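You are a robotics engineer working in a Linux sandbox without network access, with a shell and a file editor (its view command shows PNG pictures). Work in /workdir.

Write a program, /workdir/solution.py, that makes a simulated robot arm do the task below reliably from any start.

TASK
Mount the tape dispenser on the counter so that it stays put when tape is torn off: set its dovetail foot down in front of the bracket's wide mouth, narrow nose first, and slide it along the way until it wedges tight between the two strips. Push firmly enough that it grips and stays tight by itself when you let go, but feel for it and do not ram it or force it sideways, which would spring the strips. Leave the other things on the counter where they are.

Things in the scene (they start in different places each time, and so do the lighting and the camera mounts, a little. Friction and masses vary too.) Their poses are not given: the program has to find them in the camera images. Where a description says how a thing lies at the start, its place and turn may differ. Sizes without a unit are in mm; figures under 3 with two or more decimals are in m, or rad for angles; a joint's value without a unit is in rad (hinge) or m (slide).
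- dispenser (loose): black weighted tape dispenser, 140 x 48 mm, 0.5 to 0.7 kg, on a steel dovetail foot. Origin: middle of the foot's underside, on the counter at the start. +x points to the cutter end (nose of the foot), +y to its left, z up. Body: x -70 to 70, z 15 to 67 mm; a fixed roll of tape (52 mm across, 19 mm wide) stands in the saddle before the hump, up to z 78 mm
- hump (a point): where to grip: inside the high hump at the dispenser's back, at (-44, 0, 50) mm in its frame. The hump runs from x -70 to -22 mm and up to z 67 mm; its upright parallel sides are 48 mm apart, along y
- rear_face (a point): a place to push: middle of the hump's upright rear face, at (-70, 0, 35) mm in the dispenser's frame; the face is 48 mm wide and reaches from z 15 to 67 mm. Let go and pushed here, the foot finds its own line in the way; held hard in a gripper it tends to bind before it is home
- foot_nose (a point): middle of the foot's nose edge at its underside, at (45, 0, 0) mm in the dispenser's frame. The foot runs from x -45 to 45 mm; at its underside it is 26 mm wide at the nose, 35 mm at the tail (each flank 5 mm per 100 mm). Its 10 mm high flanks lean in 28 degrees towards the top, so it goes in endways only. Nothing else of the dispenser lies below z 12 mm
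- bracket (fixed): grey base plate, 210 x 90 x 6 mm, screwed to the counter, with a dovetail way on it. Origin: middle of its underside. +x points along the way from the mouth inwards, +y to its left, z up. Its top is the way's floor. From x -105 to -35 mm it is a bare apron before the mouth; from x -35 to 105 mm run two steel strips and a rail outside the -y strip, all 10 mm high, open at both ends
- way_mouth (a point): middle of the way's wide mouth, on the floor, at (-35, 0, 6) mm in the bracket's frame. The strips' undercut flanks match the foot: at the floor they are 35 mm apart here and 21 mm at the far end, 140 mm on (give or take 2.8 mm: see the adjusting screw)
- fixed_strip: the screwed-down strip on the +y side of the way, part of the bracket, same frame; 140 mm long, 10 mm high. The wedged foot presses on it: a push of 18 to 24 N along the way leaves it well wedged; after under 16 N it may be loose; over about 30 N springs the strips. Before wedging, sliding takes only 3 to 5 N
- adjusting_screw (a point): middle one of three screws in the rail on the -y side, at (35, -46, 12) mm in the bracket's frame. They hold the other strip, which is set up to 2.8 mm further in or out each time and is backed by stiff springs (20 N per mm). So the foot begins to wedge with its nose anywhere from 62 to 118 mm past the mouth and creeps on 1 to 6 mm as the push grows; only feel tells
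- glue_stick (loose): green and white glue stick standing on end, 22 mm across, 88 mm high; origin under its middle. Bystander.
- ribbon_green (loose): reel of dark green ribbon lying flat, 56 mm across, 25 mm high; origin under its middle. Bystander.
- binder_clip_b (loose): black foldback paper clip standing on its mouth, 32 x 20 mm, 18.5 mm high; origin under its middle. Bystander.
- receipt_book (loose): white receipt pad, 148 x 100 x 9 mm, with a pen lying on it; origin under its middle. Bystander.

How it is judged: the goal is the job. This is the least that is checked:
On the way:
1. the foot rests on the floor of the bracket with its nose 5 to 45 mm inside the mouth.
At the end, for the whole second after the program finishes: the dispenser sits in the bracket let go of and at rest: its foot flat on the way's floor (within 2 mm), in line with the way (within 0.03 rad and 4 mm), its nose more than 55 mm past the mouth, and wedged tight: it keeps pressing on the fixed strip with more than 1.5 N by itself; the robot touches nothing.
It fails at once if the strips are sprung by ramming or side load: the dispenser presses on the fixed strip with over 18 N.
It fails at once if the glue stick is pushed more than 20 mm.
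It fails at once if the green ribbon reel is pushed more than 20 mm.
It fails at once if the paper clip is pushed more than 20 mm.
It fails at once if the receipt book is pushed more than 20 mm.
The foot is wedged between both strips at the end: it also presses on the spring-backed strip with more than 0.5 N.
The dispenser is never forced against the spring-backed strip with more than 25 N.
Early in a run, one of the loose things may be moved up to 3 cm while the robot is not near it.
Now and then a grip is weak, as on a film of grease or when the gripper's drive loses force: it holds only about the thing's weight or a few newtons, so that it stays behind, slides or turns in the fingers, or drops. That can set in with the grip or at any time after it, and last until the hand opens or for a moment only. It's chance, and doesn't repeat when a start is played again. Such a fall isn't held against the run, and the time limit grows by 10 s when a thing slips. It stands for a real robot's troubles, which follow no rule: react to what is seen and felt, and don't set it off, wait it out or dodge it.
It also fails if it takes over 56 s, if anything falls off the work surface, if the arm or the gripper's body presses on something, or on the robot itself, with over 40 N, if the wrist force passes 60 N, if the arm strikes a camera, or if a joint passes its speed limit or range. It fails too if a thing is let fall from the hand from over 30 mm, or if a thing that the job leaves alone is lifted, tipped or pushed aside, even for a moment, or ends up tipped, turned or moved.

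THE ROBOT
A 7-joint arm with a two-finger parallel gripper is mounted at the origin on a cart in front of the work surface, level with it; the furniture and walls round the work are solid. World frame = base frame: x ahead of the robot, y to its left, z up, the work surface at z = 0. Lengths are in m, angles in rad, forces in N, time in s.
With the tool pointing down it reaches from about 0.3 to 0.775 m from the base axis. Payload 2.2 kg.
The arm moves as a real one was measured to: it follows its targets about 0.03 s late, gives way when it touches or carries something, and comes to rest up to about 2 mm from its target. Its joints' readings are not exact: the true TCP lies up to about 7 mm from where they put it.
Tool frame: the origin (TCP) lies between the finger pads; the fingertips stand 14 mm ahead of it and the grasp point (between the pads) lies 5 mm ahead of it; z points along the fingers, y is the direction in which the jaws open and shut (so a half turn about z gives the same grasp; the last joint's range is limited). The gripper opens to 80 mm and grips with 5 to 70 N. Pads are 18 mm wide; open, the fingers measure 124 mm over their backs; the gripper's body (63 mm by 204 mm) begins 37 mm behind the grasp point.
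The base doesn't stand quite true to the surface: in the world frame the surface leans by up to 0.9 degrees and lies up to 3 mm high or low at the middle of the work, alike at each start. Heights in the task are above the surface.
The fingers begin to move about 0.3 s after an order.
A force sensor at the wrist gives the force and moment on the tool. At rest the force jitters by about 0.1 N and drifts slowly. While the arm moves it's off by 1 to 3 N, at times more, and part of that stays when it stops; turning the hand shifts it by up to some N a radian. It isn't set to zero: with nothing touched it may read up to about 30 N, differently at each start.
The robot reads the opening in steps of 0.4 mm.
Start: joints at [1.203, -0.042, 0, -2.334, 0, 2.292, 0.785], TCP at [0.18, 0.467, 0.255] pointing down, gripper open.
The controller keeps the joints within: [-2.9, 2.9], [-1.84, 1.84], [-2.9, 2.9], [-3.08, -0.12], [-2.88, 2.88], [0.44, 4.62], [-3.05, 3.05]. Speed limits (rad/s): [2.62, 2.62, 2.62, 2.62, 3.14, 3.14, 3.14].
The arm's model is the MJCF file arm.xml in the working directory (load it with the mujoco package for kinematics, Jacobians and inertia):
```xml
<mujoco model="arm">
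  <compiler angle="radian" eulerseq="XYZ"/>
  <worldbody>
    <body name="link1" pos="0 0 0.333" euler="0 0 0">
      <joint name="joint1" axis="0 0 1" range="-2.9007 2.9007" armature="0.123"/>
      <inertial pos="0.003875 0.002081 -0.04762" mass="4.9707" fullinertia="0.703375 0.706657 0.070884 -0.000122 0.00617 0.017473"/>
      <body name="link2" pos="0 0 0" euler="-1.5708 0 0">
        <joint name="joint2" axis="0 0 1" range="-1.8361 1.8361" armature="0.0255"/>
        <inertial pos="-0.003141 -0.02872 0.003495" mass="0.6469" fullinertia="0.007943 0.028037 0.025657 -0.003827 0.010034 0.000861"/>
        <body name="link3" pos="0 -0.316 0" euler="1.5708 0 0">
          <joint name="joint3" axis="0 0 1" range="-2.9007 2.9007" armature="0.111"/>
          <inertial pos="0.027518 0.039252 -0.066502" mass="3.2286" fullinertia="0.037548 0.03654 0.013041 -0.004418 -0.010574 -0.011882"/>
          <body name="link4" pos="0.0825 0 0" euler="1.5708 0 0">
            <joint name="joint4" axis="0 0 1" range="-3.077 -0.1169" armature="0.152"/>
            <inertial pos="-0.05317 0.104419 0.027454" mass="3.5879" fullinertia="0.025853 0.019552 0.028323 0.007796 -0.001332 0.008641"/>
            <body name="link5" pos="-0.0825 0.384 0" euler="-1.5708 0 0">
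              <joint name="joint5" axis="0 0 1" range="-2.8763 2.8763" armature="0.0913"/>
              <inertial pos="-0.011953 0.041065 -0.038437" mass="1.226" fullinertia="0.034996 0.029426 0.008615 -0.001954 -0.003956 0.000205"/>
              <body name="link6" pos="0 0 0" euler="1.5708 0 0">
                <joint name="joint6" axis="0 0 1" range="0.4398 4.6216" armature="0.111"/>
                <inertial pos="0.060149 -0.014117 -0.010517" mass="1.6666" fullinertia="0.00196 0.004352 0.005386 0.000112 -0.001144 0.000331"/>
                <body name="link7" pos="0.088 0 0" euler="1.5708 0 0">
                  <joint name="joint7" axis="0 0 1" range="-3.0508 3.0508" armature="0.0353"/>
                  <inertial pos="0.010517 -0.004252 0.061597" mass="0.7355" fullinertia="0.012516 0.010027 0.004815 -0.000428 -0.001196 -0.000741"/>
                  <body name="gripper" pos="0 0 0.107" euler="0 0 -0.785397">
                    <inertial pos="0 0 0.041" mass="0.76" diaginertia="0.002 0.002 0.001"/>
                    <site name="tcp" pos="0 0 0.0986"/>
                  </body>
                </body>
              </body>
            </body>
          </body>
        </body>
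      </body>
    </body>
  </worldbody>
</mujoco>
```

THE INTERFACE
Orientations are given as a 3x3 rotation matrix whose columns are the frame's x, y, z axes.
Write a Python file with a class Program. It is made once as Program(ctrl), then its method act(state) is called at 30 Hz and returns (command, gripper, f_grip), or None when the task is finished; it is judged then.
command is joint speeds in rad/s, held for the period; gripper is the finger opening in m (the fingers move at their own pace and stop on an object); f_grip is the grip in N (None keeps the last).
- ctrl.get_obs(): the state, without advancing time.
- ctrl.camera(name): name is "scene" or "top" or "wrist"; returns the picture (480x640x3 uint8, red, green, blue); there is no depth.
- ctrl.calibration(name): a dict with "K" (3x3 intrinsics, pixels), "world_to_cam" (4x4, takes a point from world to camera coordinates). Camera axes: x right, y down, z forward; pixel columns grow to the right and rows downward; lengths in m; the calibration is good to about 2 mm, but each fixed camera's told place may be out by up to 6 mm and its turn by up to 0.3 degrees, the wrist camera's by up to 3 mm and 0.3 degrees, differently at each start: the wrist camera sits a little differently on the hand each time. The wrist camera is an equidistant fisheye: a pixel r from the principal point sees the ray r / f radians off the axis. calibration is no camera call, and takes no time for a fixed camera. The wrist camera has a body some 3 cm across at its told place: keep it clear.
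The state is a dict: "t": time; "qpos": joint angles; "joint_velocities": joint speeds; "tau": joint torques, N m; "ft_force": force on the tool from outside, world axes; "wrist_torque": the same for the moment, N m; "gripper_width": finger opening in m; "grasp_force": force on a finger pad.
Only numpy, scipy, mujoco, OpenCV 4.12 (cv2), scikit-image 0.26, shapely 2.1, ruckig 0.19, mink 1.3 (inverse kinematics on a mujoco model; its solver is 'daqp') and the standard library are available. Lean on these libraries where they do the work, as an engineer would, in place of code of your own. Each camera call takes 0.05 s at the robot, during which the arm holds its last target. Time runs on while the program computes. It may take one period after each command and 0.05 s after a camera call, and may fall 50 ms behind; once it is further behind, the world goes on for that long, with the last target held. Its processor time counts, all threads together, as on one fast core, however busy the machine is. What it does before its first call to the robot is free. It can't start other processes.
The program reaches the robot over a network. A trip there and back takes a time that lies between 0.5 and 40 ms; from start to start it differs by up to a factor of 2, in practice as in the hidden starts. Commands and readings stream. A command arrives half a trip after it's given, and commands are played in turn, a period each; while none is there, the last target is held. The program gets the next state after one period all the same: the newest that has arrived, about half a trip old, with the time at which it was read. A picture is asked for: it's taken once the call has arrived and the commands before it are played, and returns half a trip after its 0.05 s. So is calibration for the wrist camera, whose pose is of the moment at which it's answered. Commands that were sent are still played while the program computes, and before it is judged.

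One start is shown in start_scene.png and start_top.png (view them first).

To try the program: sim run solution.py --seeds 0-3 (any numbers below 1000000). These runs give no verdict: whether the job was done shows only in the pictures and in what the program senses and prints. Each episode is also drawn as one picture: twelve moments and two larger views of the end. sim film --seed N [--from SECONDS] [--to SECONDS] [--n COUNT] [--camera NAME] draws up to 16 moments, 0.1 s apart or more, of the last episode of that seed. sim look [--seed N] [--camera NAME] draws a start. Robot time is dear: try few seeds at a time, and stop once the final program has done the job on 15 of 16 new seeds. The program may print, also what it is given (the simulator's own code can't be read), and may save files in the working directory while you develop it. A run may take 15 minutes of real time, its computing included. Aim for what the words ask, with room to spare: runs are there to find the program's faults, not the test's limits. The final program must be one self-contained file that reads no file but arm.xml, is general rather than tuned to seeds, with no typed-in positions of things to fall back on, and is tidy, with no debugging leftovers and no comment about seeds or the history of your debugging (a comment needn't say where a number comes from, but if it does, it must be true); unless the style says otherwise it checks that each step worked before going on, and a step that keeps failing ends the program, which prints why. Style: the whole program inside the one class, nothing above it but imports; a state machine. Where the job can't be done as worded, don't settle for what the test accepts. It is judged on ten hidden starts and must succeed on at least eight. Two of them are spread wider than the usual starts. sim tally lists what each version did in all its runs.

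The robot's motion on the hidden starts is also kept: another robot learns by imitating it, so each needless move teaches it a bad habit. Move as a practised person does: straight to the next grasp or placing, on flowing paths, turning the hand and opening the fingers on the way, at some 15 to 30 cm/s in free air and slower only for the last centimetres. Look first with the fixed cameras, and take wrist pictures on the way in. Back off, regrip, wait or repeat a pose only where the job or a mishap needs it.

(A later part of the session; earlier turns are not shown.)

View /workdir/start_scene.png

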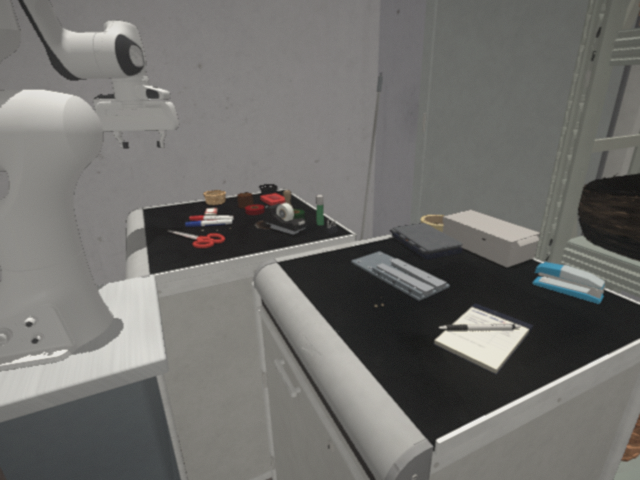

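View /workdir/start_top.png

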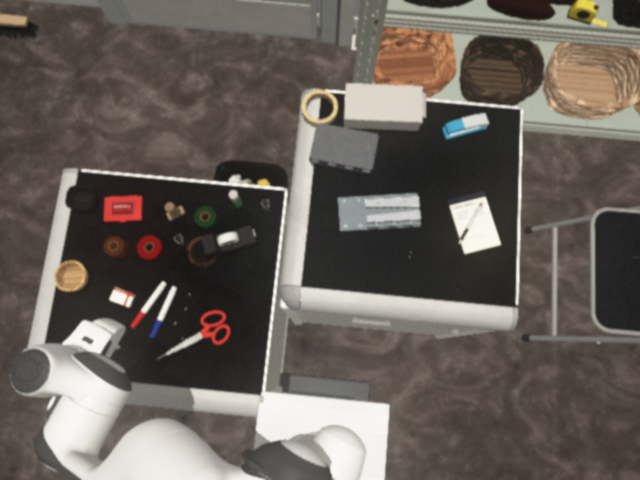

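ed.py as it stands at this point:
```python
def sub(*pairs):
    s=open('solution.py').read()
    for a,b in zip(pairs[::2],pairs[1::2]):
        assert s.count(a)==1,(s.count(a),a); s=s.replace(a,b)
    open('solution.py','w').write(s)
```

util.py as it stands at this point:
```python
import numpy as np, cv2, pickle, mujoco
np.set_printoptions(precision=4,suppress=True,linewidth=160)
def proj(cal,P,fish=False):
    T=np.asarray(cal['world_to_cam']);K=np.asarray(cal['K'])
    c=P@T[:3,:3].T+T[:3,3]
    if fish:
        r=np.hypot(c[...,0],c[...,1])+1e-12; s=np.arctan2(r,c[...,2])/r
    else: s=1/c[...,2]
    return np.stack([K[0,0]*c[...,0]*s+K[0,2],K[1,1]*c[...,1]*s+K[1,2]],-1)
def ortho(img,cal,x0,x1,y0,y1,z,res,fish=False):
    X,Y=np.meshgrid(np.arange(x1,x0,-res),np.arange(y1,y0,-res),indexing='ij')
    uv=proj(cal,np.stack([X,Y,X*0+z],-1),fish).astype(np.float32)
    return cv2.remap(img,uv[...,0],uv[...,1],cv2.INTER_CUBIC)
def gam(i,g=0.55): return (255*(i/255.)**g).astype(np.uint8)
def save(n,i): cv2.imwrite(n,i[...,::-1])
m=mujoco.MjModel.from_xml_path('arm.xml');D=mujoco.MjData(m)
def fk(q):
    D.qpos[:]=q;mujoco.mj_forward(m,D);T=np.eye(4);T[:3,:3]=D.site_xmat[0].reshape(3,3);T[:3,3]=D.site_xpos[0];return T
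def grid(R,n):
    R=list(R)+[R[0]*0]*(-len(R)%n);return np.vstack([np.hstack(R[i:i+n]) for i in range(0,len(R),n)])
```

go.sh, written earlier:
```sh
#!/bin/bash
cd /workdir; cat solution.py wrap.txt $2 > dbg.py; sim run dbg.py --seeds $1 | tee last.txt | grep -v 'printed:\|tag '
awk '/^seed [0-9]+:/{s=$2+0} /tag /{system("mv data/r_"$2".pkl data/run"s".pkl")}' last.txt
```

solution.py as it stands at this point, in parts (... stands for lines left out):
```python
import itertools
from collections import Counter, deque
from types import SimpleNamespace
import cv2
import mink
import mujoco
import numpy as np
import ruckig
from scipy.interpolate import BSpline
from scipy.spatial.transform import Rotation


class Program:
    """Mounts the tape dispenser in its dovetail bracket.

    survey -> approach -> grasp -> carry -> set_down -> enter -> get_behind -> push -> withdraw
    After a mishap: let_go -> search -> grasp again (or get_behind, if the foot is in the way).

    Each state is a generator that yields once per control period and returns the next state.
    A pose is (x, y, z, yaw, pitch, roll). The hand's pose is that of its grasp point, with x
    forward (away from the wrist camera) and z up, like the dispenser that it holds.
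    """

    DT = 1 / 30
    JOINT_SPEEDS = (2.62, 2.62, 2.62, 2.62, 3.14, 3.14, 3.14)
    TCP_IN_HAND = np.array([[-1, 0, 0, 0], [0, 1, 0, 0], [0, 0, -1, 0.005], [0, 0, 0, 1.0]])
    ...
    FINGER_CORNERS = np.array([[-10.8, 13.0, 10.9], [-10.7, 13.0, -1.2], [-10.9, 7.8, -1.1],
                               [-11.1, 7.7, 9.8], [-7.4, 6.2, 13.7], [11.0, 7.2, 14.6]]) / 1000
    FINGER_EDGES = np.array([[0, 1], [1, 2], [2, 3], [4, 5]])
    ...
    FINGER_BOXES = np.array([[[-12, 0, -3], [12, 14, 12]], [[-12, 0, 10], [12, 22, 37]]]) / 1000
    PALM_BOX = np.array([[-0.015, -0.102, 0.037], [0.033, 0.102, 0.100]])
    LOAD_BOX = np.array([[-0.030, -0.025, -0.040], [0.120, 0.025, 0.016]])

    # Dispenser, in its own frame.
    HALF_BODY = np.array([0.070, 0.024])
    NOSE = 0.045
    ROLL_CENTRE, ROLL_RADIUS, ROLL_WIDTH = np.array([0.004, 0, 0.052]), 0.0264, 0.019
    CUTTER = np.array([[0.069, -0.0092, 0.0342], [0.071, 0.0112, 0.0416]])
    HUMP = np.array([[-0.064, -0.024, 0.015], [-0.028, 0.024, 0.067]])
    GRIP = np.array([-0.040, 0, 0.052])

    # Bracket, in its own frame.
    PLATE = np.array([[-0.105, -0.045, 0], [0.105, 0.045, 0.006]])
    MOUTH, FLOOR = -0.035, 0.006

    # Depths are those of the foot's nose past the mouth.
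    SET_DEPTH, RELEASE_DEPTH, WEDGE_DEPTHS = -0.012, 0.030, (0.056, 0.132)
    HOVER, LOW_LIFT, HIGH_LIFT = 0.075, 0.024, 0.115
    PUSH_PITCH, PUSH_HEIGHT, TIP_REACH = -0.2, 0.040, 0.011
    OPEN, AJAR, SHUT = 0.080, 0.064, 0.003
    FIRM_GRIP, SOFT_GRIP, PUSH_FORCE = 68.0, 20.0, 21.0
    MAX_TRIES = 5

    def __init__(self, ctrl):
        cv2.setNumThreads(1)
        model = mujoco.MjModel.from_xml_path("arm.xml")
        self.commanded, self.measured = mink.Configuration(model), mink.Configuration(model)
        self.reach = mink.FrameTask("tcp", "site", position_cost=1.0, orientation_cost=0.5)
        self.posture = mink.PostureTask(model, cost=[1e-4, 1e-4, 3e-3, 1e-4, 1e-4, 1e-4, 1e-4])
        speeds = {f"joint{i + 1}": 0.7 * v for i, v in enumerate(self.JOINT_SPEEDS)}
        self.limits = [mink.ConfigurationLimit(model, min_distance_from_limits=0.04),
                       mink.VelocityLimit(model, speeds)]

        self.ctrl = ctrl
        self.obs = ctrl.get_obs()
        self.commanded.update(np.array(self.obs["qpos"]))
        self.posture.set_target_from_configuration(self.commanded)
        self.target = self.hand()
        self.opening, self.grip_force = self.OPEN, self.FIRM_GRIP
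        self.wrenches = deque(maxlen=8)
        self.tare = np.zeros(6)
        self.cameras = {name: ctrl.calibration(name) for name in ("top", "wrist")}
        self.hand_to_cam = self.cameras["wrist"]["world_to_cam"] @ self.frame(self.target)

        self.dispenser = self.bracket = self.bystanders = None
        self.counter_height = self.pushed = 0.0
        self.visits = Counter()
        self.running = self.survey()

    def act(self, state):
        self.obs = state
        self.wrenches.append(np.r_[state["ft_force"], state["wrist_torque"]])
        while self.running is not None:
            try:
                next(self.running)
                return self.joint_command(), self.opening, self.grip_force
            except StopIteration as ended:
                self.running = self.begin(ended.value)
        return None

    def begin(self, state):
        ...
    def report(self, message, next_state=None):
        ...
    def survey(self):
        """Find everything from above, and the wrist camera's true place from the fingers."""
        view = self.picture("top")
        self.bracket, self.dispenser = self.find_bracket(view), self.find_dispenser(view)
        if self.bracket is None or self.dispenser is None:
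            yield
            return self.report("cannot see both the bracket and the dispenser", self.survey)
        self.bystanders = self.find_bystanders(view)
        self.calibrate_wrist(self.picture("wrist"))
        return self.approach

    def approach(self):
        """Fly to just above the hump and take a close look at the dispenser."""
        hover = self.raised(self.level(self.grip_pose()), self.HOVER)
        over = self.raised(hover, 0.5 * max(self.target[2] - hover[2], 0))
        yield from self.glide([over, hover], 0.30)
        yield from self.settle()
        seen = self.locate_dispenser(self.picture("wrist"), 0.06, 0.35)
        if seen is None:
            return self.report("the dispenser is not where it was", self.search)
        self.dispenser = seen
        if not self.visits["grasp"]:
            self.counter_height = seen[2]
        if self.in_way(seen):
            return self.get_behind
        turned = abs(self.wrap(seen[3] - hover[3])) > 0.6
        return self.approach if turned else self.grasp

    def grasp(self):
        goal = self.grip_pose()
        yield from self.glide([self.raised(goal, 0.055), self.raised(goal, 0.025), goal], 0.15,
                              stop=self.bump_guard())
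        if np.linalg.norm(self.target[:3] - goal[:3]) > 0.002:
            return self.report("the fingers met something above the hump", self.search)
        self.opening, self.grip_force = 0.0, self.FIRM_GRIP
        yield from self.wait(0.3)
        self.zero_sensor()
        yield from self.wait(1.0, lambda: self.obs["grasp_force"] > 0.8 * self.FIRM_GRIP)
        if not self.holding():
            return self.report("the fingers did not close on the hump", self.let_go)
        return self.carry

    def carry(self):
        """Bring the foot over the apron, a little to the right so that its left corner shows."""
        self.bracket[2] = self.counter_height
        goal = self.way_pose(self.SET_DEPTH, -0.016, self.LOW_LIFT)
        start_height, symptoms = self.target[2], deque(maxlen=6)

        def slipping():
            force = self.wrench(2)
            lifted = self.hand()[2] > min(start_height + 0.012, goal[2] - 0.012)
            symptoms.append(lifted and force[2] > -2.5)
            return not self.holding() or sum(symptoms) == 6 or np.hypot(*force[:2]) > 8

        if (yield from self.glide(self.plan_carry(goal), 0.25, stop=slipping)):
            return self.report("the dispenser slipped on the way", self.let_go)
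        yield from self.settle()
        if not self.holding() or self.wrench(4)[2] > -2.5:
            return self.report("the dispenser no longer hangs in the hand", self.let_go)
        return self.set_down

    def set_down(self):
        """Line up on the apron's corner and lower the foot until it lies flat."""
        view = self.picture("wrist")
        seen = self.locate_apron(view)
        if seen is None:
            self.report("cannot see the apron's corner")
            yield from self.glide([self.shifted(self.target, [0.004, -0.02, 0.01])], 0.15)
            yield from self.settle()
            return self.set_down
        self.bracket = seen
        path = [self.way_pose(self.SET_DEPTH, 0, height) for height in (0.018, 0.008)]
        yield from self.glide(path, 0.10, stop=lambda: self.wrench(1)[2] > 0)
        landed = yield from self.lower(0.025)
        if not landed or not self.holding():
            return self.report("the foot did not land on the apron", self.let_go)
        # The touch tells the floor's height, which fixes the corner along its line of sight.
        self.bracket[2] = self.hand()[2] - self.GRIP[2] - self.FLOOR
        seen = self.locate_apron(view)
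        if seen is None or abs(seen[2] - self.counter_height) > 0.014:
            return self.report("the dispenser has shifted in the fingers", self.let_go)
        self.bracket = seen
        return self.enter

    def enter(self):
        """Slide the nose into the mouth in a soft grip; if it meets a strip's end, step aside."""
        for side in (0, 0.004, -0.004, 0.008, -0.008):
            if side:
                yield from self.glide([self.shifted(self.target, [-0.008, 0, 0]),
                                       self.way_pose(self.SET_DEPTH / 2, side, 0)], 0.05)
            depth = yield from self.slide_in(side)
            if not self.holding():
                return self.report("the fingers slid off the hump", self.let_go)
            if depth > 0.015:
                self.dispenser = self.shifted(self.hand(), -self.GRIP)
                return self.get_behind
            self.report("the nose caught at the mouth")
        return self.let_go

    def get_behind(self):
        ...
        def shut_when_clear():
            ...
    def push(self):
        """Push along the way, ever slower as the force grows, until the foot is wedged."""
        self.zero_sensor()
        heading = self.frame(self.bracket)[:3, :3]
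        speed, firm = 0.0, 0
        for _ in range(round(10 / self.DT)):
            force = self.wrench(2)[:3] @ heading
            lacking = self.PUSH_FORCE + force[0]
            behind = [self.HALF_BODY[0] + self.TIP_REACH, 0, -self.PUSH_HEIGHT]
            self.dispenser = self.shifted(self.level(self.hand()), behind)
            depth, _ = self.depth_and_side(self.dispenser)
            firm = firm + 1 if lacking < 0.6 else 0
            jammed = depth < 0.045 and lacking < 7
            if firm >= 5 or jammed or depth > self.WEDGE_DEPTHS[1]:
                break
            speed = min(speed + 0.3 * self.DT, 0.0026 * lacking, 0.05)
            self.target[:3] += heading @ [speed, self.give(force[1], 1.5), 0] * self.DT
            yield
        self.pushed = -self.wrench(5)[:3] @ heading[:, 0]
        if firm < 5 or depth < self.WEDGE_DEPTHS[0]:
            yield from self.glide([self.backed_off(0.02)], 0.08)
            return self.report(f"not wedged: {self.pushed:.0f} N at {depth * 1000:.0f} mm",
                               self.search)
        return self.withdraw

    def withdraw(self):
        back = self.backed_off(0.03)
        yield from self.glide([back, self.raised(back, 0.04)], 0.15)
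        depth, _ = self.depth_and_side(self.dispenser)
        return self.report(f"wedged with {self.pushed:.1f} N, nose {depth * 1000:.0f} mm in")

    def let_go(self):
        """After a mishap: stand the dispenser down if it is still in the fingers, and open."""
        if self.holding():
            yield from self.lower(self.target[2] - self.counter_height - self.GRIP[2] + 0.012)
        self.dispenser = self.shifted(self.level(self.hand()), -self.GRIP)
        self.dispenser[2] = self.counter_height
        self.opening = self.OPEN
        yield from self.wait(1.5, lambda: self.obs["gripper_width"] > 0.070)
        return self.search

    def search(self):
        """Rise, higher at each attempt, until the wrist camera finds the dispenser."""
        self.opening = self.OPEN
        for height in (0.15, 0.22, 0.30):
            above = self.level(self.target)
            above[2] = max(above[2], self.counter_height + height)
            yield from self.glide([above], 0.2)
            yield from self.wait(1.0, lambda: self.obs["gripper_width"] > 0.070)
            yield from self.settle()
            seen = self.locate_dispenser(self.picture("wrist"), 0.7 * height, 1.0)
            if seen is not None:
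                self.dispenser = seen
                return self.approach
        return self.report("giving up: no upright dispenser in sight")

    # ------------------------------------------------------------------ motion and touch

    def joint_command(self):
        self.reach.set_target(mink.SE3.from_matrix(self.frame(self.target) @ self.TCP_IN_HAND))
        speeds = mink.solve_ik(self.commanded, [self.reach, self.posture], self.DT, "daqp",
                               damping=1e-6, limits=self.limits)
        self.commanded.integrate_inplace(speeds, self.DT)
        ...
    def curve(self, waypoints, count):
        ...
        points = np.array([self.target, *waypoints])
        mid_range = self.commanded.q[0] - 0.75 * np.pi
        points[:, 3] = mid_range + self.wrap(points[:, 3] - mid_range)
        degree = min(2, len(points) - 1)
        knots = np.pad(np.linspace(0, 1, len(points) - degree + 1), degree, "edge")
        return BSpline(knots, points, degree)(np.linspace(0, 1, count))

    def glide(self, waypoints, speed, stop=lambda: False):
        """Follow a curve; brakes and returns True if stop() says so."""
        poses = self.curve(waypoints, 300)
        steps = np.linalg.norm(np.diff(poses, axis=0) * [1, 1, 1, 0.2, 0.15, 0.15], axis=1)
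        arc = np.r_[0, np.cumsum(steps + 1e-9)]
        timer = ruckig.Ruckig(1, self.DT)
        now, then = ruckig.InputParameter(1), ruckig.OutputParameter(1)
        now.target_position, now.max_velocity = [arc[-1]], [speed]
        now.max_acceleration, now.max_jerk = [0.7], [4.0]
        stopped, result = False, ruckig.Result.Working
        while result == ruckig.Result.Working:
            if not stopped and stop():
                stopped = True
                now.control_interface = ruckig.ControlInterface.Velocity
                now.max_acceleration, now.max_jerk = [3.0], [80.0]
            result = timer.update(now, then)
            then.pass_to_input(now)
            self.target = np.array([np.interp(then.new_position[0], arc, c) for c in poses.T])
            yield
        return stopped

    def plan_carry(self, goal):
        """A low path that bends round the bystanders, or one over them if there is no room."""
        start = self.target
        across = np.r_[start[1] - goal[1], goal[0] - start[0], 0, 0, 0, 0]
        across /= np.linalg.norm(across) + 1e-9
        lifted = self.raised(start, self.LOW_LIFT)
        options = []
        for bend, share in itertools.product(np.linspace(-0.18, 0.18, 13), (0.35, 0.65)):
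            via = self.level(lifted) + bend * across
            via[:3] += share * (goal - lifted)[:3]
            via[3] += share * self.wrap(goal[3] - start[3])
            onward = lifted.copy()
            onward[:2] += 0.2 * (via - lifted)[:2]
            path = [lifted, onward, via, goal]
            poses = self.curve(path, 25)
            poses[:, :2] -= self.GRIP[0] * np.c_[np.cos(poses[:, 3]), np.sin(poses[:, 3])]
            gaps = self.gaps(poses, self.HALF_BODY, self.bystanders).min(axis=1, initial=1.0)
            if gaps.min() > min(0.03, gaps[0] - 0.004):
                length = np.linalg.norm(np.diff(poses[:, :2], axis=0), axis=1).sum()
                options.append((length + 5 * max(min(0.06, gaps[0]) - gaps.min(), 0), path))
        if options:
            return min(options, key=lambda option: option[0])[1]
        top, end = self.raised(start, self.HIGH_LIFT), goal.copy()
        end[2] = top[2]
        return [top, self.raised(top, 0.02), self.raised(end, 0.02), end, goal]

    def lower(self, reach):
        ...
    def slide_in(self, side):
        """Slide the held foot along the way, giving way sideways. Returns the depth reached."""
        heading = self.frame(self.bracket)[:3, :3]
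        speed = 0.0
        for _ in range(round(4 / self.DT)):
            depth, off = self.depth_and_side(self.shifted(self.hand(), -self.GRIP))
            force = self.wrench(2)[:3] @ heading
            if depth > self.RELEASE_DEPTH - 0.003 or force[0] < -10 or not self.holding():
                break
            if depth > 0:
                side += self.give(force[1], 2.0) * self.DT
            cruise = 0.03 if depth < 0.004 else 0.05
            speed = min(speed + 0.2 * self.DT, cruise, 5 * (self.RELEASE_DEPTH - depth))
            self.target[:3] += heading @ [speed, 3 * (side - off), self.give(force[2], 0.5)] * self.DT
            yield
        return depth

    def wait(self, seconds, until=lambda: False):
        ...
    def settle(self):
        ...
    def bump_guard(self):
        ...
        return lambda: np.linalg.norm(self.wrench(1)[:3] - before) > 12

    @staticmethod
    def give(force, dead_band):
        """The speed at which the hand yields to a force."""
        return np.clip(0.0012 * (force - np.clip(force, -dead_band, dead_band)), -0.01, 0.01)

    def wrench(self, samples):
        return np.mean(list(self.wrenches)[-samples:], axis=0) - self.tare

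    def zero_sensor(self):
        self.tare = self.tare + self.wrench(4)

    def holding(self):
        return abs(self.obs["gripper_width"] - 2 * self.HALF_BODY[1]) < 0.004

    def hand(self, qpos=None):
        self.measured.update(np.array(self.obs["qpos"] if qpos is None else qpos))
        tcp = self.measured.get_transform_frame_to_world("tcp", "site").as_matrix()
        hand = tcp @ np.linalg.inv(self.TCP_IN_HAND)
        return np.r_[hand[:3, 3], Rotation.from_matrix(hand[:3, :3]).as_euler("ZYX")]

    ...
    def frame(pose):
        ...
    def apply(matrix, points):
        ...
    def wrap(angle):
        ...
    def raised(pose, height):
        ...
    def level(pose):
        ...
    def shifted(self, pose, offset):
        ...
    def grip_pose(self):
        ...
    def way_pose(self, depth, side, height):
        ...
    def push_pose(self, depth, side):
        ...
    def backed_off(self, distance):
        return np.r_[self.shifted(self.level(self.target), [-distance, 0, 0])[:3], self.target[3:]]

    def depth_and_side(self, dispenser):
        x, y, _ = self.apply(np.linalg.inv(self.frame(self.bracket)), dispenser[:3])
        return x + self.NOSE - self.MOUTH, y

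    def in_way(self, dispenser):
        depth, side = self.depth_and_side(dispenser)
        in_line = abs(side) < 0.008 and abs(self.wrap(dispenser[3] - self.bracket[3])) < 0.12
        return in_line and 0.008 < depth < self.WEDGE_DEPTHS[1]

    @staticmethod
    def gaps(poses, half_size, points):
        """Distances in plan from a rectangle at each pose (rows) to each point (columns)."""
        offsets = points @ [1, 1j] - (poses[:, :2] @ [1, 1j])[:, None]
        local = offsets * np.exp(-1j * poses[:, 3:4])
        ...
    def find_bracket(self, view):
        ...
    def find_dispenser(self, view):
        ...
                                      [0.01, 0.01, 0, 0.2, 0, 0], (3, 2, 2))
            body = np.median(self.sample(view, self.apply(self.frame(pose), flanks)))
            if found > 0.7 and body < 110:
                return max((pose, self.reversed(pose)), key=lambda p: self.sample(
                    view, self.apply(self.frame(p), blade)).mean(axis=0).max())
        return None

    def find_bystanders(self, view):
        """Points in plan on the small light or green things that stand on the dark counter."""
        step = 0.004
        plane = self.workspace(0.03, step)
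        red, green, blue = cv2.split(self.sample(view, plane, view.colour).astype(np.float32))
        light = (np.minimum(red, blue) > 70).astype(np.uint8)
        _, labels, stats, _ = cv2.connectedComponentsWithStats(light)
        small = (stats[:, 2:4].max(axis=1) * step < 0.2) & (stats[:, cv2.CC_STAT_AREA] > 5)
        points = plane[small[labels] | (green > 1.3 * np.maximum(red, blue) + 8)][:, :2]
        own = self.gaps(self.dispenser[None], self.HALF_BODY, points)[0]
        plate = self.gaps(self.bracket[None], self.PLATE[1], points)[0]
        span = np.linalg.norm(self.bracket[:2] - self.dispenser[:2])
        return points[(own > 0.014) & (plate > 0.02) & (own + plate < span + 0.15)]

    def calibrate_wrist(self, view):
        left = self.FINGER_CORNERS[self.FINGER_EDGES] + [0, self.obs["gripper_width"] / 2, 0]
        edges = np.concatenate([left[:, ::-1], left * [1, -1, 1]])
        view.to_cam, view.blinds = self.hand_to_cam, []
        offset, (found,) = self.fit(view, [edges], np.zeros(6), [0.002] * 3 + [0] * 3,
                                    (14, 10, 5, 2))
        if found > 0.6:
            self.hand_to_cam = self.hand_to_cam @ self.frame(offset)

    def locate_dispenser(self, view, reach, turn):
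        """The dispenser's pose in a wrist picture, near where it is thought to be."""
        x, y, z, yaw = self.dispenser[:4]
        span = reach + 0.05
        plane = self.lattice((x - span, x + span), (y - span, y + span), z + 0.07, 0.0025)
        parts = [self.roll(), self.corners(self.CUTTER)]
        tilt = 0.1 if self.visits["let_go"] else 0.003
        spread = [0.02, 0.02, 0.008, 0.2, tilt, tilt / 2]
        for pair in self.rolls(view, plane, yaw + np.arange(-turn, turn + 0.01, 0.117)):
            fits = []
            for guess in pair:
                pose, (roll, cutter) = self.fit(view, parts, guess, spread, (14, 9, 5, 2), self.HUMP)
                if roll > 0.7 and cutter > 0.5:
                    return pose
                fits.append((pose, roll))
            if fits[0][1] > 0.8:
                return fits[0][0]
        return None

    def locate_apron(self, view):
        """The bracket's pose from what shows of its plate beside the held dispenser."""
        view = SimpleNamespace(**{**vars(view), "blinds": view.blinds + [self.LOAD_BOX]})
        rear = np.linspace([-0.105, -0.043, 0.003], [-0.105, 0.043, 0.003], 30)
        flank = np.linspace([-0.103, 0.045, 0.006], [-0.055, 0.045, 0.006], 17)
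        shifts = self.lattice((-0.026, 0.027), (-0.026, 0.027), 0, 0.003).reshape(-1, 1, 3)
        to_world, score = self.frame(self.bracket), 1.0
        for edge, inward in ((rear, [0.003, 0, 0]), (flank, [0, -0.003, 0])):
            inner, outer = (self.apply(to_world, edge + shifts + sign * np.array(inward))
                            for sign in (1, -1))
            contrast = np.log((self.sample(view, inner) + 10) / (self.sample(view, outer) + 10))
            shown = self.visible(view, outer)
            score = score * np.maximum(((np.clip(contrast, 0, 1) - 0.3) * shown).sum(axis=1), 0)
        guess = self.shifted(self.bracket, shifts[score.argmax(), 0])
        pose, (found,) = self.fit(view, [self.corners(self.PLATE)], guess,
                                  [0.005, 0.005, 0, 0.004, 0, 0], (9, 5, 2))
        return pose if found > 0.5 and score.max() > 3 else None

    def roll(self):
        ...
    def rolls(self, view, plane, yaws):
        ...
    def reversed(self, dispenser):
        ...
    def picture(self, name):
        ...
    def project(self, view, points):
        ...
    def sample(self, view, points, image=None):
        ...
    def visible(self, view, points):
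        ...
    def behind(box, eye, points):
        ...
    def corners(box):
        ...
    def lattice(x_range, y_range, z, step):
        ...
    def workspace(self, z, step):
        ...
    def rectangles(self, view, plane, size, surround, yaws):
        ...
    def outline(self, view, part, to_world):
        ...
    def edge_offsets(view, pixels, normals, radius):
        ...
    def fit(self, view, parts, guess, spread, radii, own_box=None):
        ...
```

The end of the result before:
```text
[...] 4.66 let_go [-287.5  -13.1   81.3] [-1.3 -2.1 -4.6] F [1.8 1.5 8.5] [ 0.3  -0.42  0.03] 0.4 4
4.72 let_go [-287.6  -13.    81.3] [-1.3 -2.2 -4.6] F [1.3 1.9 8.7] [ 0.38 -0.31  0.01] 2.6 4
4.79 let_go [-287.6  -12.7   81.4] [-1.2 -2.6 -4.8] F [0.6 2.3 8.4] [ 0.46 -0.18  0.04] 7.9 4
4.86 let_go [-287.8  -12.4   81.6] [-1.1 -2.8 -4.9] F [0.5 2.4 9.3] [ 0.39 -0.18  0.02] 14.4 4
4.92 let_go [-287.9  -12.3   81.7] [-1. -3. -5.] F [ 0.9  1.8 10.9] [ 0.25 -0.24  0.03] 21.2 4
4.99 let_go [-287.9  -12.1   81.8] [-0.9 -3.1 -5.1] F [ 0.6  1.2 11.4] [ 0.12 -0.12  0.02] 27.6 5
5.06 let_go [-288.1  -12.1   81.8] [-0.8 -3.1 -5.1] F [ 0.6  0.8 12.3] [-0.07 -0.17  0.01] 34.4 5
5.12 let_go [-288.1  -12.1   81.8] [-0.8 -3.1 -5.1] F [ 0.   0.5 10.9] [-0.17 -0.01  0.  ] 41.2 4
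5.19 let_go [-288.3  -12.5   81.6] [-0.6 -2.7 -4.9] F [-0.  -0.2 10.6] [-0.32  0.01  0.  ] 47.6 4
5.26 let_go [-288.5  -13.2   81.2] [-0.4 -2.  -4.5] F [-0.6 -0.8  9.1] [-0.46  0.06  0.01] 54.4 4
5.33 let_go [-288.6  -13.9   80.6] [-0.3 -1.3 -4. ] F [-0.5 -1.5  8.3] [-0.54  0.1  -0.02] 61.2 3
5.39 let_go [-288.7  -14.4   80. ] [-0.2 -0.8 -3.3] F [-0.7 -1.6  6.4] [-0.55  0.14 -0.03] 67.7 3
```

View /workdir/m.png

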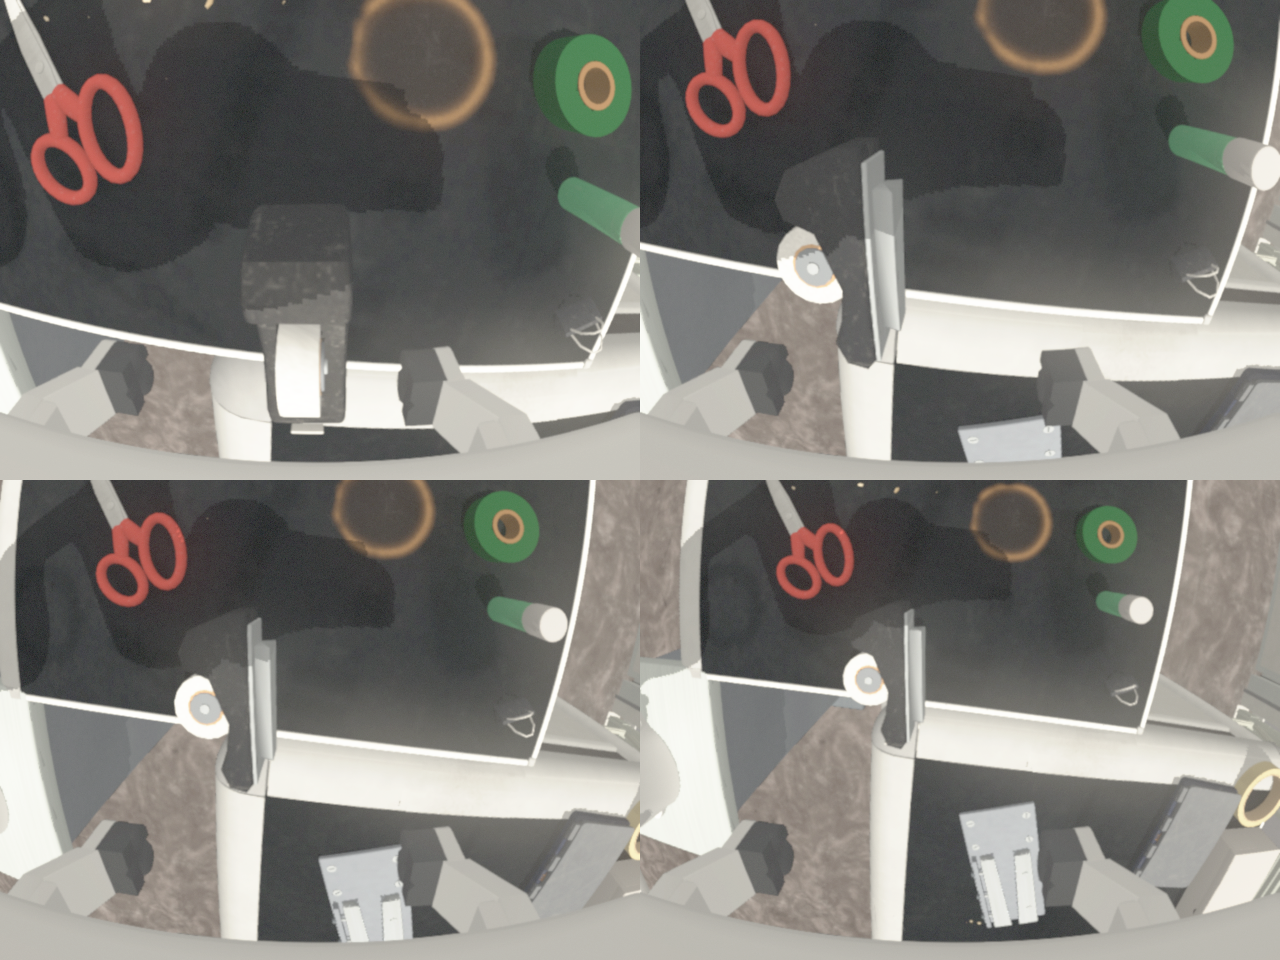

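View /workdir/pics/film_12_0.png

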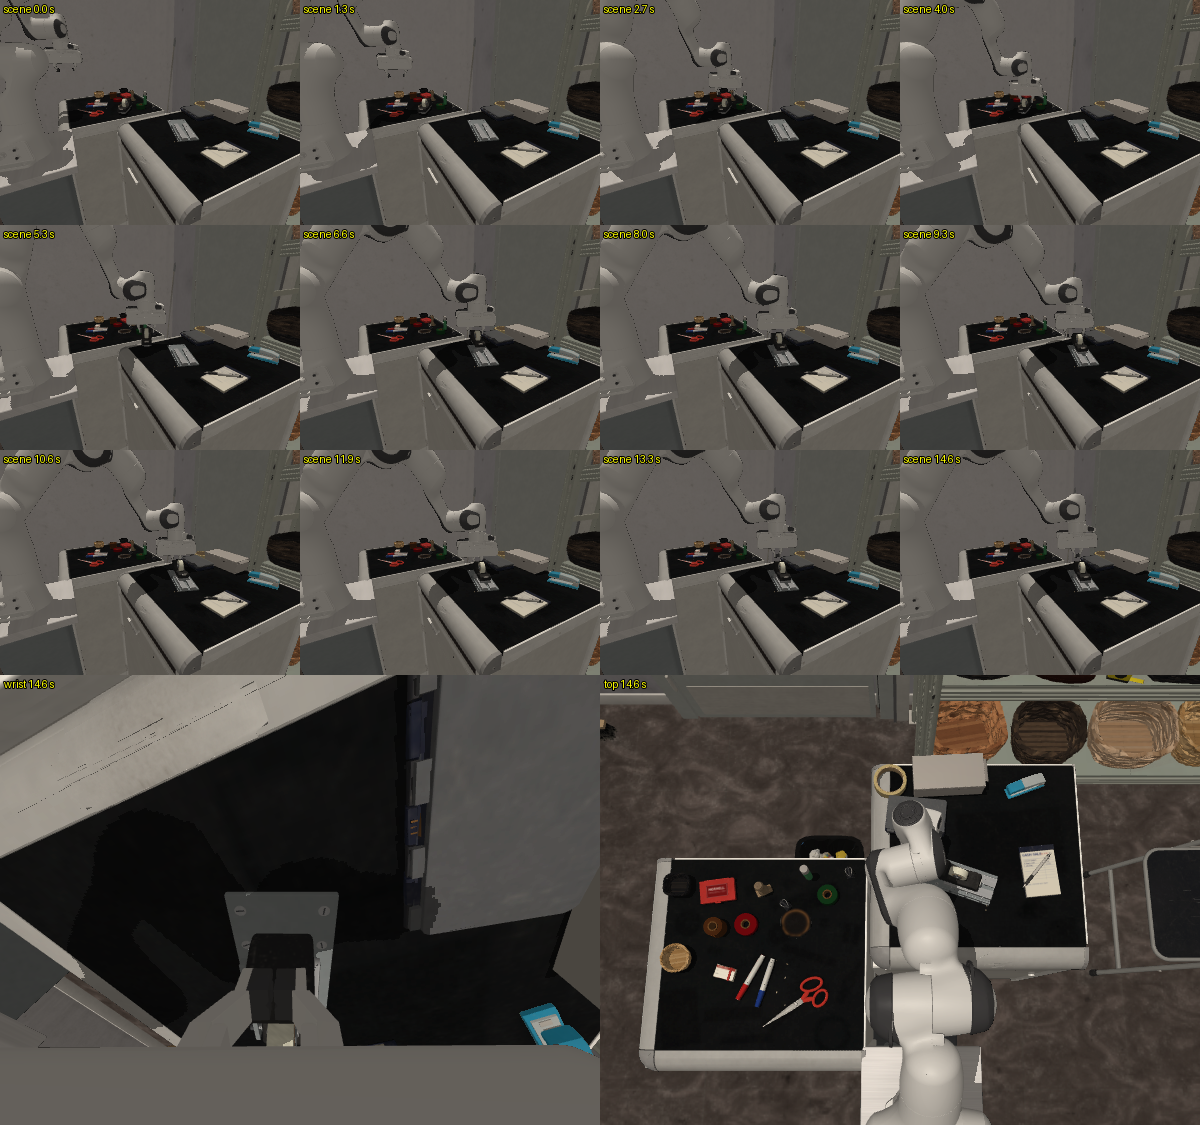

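```bash
cd /workdir; python3 - <<'E'
from ed import sub
s=open('solution.py').read()
a=s.index("    def approach(self):");b=s.index("    def set_down(self):")
s=s[:a]+'''    def approach(self):
        """Fly to just above the hump."""
        hover = self.raised(self.level(self.grip_pose()), self.HOVER)
        over = self.raised(hover, 0.5 * max(self.target[2] - hover[2], 0))
        yield from self.glide([over, hover], 0.30)
        return self.look

    def look(self):
        """Take a close look at the dispenser, from higher up if it is not in sight."""
        for rise, reach, turn in ((0, 0.06, 0.35), (0.07, 0.13, 1.0), (0.09, 0.2, 1.6)):
            if rise:
                yield from self.glide([self.raised(self.target, rise)], 0.2)
            yield from self.settle()
            seen = self.locate_dispenser(self.picture("wrist"), reach, turn)
            if seen is not None:
                break
        else:
            return self.report("giving up: no upright dispenser in sight")
        self.dispenser = seen
        miss = self.grip_pose() - self.target
        if rise or np.hypot(*miss[:2]) > 0.05 or abs(self.wrap(miss[3])) > 0.6:
            return self.approach
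        if not self.visits["grasp"]:
            self.counter_height = self.bracket[2] = seen[2]
        return self.get_behind if self.lined_up(0.010) else self.grasp

    def grasp(self):
        goal = self.grip_pose()
        path = [self.raised(goal, 0.055), self.raised(goal, 0.025), goal]
        if (yield from self.glide(path, 0.15, stop=self.bump_guard())):
            return self.report("the fingers met something above the hump", self.rise)
        self.opening, self.grip_force = 0.0, self.FIRM_GRIP
        self.route = self.plan_carry()
        yield from self.wait(0.3)
        self.zero_sensor()
        yield from self.wait(1.0, self.gripping)
        yield from self.wait(0.07)
        if not self.gripping():
            return self.report("no firm grip on the hump", self.let_go)
        if not self.lined_up(-0.025):
            return self.carry
        self.grip_force = self.SOFT_GRIP
        return self.enter

    def carry(self):
        """Bring the foot over the apron, feeling all the way for the dispenser's weight."""
        clear_height = min(self.target[2] + 0.009, self.route[-1][2] - 0.009)
        light = deque([False], maxlen=5)

        def slipping():
            force = self.force(2)
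            light.append(self.hand()[2] > clear_height and force[2] > -2.2)
            return not self.gripping() or all(light) or np.hypot(*force[:2]) > 9

        if (yield from self.glide(self.route, 0.25, stop=slipping, gentle_start=0.015)):
            return self.report("the dispenser slipped on the way", self.let_go)
        yield from self.settle()
        if not self.gripping() or self.force(4)[2] > -2.2:
            return self.report("the dispenser no longer hangs in the hand", self.let_go)
        return self.set_down

'''+s[b:]
a=s.index("    def withdraw(self):");b=s.index("    # ------------------------------------------------------------------ motion")
s=s[:a]+'''    def withdraw(self):
        yield from self.glide([self.backed_off(0.04), self.raised(self.backed_off(0.045), 0.03)], 0.15)
        depth, _ = self.depth_and_side(self.dispenser)
        return self.report(f"wedged with {self.pushed:.1f} N, nose {depth * 1000:.0f} mm in")

    def let_go(self):
        """After a mishap: stand the dispenser down if it is still in the fingers, and open."""
        yield from self.lower(self.target[2] - self.counter_height - self.grip[2] + 0.010)
        self.dispenser = self.shifted(self.level(self.hand()), -self.grip)
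        on_plate = self.gaps(self.bracket[None], self.PLATE[1], self.dispenser[None, :2]).item() == 0
        self.dispenser[2] = self.bracket[2] + self.FLOOR if on_plate else self.counter_height
        self.opening = self.OPEN
        for _ in range(round(1.5 / self.DT)):
            if self.obs["gripper_width"] > 0.066:
                break
            # Fingertips that rest on the dispenser would pull it over as they part.
            if not self.holding() and max(self.force(1)[2], self.force(6)[2]) > 2:
                self.target[2] += 0.06 * self.DT
            yield
        return self.rise

    def rise(self):
        above = self.level(self.target)
        above[2] = self.dispenser[2] + self.grip[2] + self.HOVER
        self.opening = self.OPEN
        yield from self.glide([above], 0.2)
        yield from self.wait(1.0, lambda: self.obs["gripper_width"] > 0.075)
        return self.look

'''+s[b:]
a=s.index("    def find_bystanders");b=s.index("    def calibrate_wrist")
s=s[:a]+'''    def find_bystanders(self, view):
        """Points in plan on the small things near the route, and on the glue stick alone."""
        step = 0.004
        plane = self.workspace(0.03, step)
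        red, green, blue = cv2.split(self.sample(view, plane, view.colour).astype(np.float32))

        def blobs(mask, longest):
            _, labels, stats, _ = cv2.connectedComponentsWithStats(mask.astype(np.uint8))
            return ((stats[:, 2:4].max(axis=1) * step < longest) & (stats[:, 4] > 5))[labels]

        greenish = green > 1.25 * np.maximum(red, blue) + 6
        points = plane[blobs(np.minimum(red, blue) > 70, 0.2) | blobs(greenish, 0.2)][:, :2]
        own = self.gaps(self.dispenser[None], self.HALF_BODY, points)[0]
        plate = self.gaps(self.bracket[None], self.PLATE[1], points)[0]
        span = np.linalg.norm(self.bracket[:2] - self.dispenser[:2])
        near = (own > 0.014) & (plate > 0.02) & (own + plate < span + 0.15)
        return points[near], plane[blobs(greenish, 0.046)][:, :2]

'''+s[b:]
s=s.replace("self.GRIP","self.grip").replace("self.wrenches","self.forces").replace("self.wrench(","self.force(").replace("def wrench(","def force(")
for n in (1,2,4,5): s=s.replace(f"self.force({n})[:3]",f"self.force({n})")
open('solution.py','w').write(s)
sub("    GRIP = np.array([-0.040, 0, 0.052])\n","    DEEP_GRIP, HIGH_GRIP = np.array([-0.042, 0, 0.047]), np.array([-0.042, 0, 0.055])\n",
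"HOVER, LOW_LIFT, HIGH_LIFT = 0.075, 0.024, 0.115","HOVER, LOW_LIFT, HIGH_LIFT = 0.080, 0.018, 0.115",
"self.tare = np.zeros(6)","self.tare = np.zeros(3)",
'np.r_[state["ft_force"], state["wrist_torque"]]','state["ft_force"]',
"        self.dispenser = self.bracket = self.bystanders = None\n","        self.dispenser = self.bracket = self.bystanders = self.route = None\n        self.grip, self.way_measured = self.DEEP_GRIP, False\n",
"        self.bystanders = self.find_bystanders(view)\n",'''        self.bystanders, glue_stick = self.find_bystanders(view)
        # The glue stick is as tall as the gripper's body is high in a deep grip.
        if (self.gaps(self.grip_pose()[None], self.PALM_BOX[1], glue_stick) < 0.035).any():
            self.grip = self.HIGH_GRIP
''',
"survey -> approach -> grasp -> carry -> set_down -> enter -> get_behind -> push -> withdraw\n    After a mishap: let_go -> search -> grasp again (or get_behind, if the foot is in the way).",
"survey > approach > look > grasp > carry > set_down > enter > get_behind > push > withdraw\n    After a mishap: let_go > rise > look, and on from wherever the dispenser then is.",
"        self.bracket = seen\n        return self.enter","        self.bracket, self.way_measured = seen, True\n        return self.enter",
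'''        self.bracket[2] = self.hand()[2] - self.grip[2] - self.FLOOR
        seen = self.locate_apron(view)
        if seen is None or abs(seen[2] - self.counter_height) > 0.014:
            return self.report("the dispenser has shifted in the fingers", self.let_go)
''','''        height = self.hand()[2] - self.grip[2] - self.FLOOR
        seen = self.locate_apron(view, height)
        if seen is None or abs(height - self.counter_height) > 0.012:
            return self.report("the dispenser has shifted in the fingers", self.let_go)
''',
"        seen = self.locate_apron(view)\n        if seen is None:\n","        seen = self.locate_apron(view, self.bracket[2])\n        if seen is None:\n",
"def locate_apron(self, view):","def locate_apron(self, view, height):",
"        to_world, score = self.frame(self.bracket), 1.0\n","        expected = self.raised(self.bracket, height - self.bracket[2])\n        to_world, score = self.frame(expected), 1.0\n",
"guess = self.shifted(self.bracket, shifts","guess = self.shifted(expected, shifts",
"for height in (0.018, 0.008)]","for height in (0.017, 0.009)]",
'''            if not self.holding():
                return self.report("the fingers slid off the hump", self.let_go)''','''            if not self.gripping():
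                return self.report("the grip gave way while sliding", self.let_go)''',
"force[0] < -10 or not self.holding()","force[0] < -10 or not self.gripping()",
"            self.target[:3] += heading @ [speed, 3 * (side - off), self.give(force[2], 0.5)] * self.DT\n",
"            velocity = [speed, 2.5 * (side - off), self.give(force[2], 0.5)]\n            self.target[:3] += heading @ velocity * self.DT\n            self.target[3] += 4 * self.wrap(self.bracket[3] - self.target[3]) * self.DT\n",
"lacking < 0.6 else 0","lacking < 0.3 else 0","0.0026 * lacking, 0.05)","0.0025 * (lacking + 0.8), 0.05)",
"if firm >= 5 or","if firm >= 4 or","-self.force(5) @","-self.force(4) @","if firm < 5 or","if firm < 4 or",
"self.search)","self.rise)",
"def glide(self, waypoints, speed, stop=lambda: False):","def glide(self, waypoints, speed, stop=lambda: False, gentle_start=0.0):",
'''        now.target_position, now.max_velocity = [arc[-1]], [speed]
        now.max_acceleration, now.max_jerk = [0.7], [4.0]
''','''        now.target_position, now.max_acceleration, now.max_jerk = [arc[-1]], [0.6], [2.5]
''',
"            if not stopped and stop():","            now.max_velocity = [0.07 if now.current_position[0] < gentle_start else speed]\n            if not stopped and stop():",
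'''    def plan_carry(self, goal):
        """A low path that bends round the bystanders, or one over them if there is no room."""
        start = self.target
''','''    def plan_carry(self):
        """A low path that bends round the bystanders, or one over them if there is no room.

        It ends a little to the right of the way, so that the apron's left corner shows."""
        start, goal = self.target, self.way_pose(self.SET_DEPTH, -0.016, 0.021)
''',
'''    def hand(self, qpos''','''    def gripping(self):
        return self.holding() and self.obs["grasp_force"] > 0.7 * self.grip_force

    def hand(self, qpos''',
'''    def in_way(self, dispenser):
        depth, side = self.depth_and_side(dispenser)
        in_line = abs(side) < 0.008 and abs(self.wrap(dispenser[3] - self.bracket[3])) < 0.12
        return in_line and 0.008 < depth < self.WEDGE_DEPTHS[1]
''','''    def lined_up(self, least_depth):
        """Whether the dispenser stands on the bracket, in line with the way and this far in."""
        depth, side = self.depth_and_side(self.dispenser)
        in_line = abs(side) < 0.008 and abs(self.wrap(self.dispenser[3] - self.bracket[3])) < 0.12
        return self.way_measured and in_line and least_depth < depth < self.WEDGE_DEPTHS[1]
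''',
'''        tilt = 0.1 if self.visits["let_go"] else 0.003
        spread = [0.02, 0.02, 0.008, 0.2, tilt, tilt / 2]
''','''        # At first its height is in doubt; after a mishap, its tilt.
        height, tilt = (0.002, 0.05) if self.visits["let_go"] else (0.008, 0.003)
        spread = [0.02, 0.02, height, 0.2, tilt, tilt / 4]
''',"MAX_TRIES = 5","MAX_TRIES = 6")
E
sed -i 's/s.wrench(1)/np.r_[s.force(1),st["wrist_torque"]]/' wrap.txt
cat > summ.py <<'E'
from util import *
import sys
for k in sys.argv[1:]:
    d=pickle.load(open(f'data/run{k}.pkl','rb'));F=d['F'];b=F[-1][3];c,s=np.cos(b[3]),np.sin(b[3]);R=np.array([[c,-s,0],[s,c,0],[0,0,1]])
    g=lambda n:[(((h[:3]-b[:3])@R*1e3),w[:3]@R,st['grasp_force']) for m,st,tg,h,w,_ in d['L'] if m==n]
    try:
        e,p,ca=g('enter'),g('push'),g('carry');rel=g('get_behind')[8][0];con=next(a for a,f,_ in p if f[0]<-2)
        gr=[f for f in F if f[1]=='grasp'][0]
        print(k,'disp shift',((gr[2]-F[0][2])[:4]*1e3).round(1),'br shift',((b-F[0][3])[:3]@R*1e3).round(1),'gripz %.0f'%(rel[2]-6),'rel-contact %.1f'%(rel[0]-con[0]),'enterF',np.abs([f for _,f,_ in e]).max(0).round(1),'pushFy %.1f'%np.abs([f[1] for _,f,_ in p]).max(),'end',p[-1][1].round(1),'carry Fz max %.1f xy %.1f'%(max(f[2] for _,f,_ in ca[14:]),max(np.hypot(*f[:2]) for _,f,_ in ca)))
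    except Exception as x: print(k,repr(x))
E
bash go.sh 1-6; python3 summ.py 1 2 3 4 5 6
```

```text
seed 1: ran (15.22 s, 0.14 s of it while the program computed)
  peaks (forces smoothed over 0.04 s; joint_speed as a share of its limit): {'wrist_N': 21.82, 'joint_speed': 0.43}
    13.9 s: wedged with 21.0 N, nose 98 mm in
    approach@0.0 look@2.3 grasp@2.3 carry@4.1 set_down@5.8 enter@7.0 get_behind@8.2 push@9.9 withdraw@13.0 end@13.9
seed 2: ran (17.39 s, 0.34 s of it while the program computed)
  peaks (forces smoothed over 0.04 s; joint_speed as a share of its limit): {'wrist_N': 21.08, 'joint_speed': 0.26}
    16.1 s: wedged with 21.0 N, nose 77 mm in
    approach@0.0 look@2.4 approach@3.4 look@4.5 grasp@4.5 carry@6.5 set_down@8.5 enter@9.5 get_behind@10.8 push@12.4 withdraw@15.1 end@16.1
seed 3: ran (15.83 s, 0.16 s of it while the program computed)
  peaks (forces smoothed over 0.04 s; joint_speed as a share of its limit): {'wrist_N': 21.87, 'joint_speed': 0.43}
    14.5 s: wedged with 20.9 N, nose 98 mm in
    approach@0.0 look@2.2 grasp@2.2 carry@4.1 set_down@6.5 enter@7.6 get_behind@8.8 push@10.5 withdraw@13.6 end@14.5
seed 4: ran (16.19 s, 0.15 s of it while the program computed)
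  peaks (forces smoothed over 0.04 s; joint_speed as a share of its limit): {'wrist_N': 20.89, 'joint_speed': 0.32}
    14.9 s: wedged with 21.0 N, nose 105 mm in
    approach@0.0 look@2.2 grasp@2.2 carry@4.1 set_down@6.5 enter@7.8 get_behind@9.1 push@10.8 withdraw@13.9 end@14.9
seed 5: ran (16.47 s, 0.16 s of it while the program computed)
  peaks (forces smoothed over 0.04 s; joint_speed as a share of its limit): {'wrist_N': 21.28, 'joint_speed': 0.25}
    15.2 s: wedged with 20.9 N, nose 96 mm in
    approach@0.0 look@2.2 grasp@2.2 carry@4.1 set_down@6.5 enter@7.8 get_behind@9.1 push@10.8 withdraw@14.2 end@15.2
seed 6: ran (15.76 s, 0.18 s of it while the program computed)
  peaks (forces smoothed over 0.04 s; joint_speed as a share of its limit): {'wrist_N': 21.16, 'joint_speed': 0.35}
    14.4 s: wedged with 20.9 N, nose 83 mm in
    approach@0.0 look@2.4 grasp@2.4 carry@4.3 set_down@6.4 enter@7.5 get_behind@8.7 push@10.4 withdraw@13.5 end@14.4
seed 1 drawn, picture: /workdir/pics/film_18_1.png
seed 2 drawn, picture: /workdir/pics/film_18_2.png
seed 3 drawn, picture: /workdir/pics/film_18_3.png
seed 4 drawn, picture: /workdir/pics/film_18_4.png
seed 5 drawn, picture: /workdir/pics/film_18_5.png
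seed 6 drawn, picture: /workdir/pics/film_18_6.png
6 run
1 disp shift [ 5.2 -6.5  6.1 13. ] br shift [11.5  7.1  5.8] gripz 47 rel-contact 36.0 enterF [4.1 5.6 4.7] pushFy 3.4 end [-21.1  -3.1   5.3] carry Fz max -4.0 xy 2.0
2 disp shift [ 7.5  4.6 -0.  -3. ] br shift [7.2 1.  0.3] gripz 47 rel-contact 42.4 enterF [3.9 3.6 4.9] pushFy 2.2 end [-21.1  -1.6  -1.6] carry Fz max -4.1 xy 2.0
3 disp shift [ 0.9  5.1  6.1 17.3] br shift [-3.4  5.2  5.1] gripz 47 rel-contact 36.0 enterF [3.6 3.9 2.4] pushFy 3.9 end [-21.1  -3.3   5.1] carry Fz max -4.0 xy 2.7
4 disp shift [ 5.2  1.1  7.1 17.9] br shift [-1.9 11.1  7.4] gripz 47 rel-contact 35.0 enterF [5.6 6.2 5.3] pushFy 0.5 end [-21.1   0.3  -1.1] carry Fz max -4.4 xy 2.2
5 disp shift [-1.4 -2.  -0.3 15. ] br shift [4.  8.6 0.6] gripz 55 rel-contact 43.4 enterF [6.8 4.7 5.1] pushFy 3.6 end [-21.   -2.    1.1] carry Fz max -4.2 xy 2.8
6 disp shift [ 1.  -3.3  1.6 27.8] br shift [2.3 4.2 2.5] gripz 48 rel-contact 42.2 enterF [6.6 3.8 4.1] pushFy 3.3 end [-21.   -2.1   1.5] carry Fz max -4.0 xy 2.0
```

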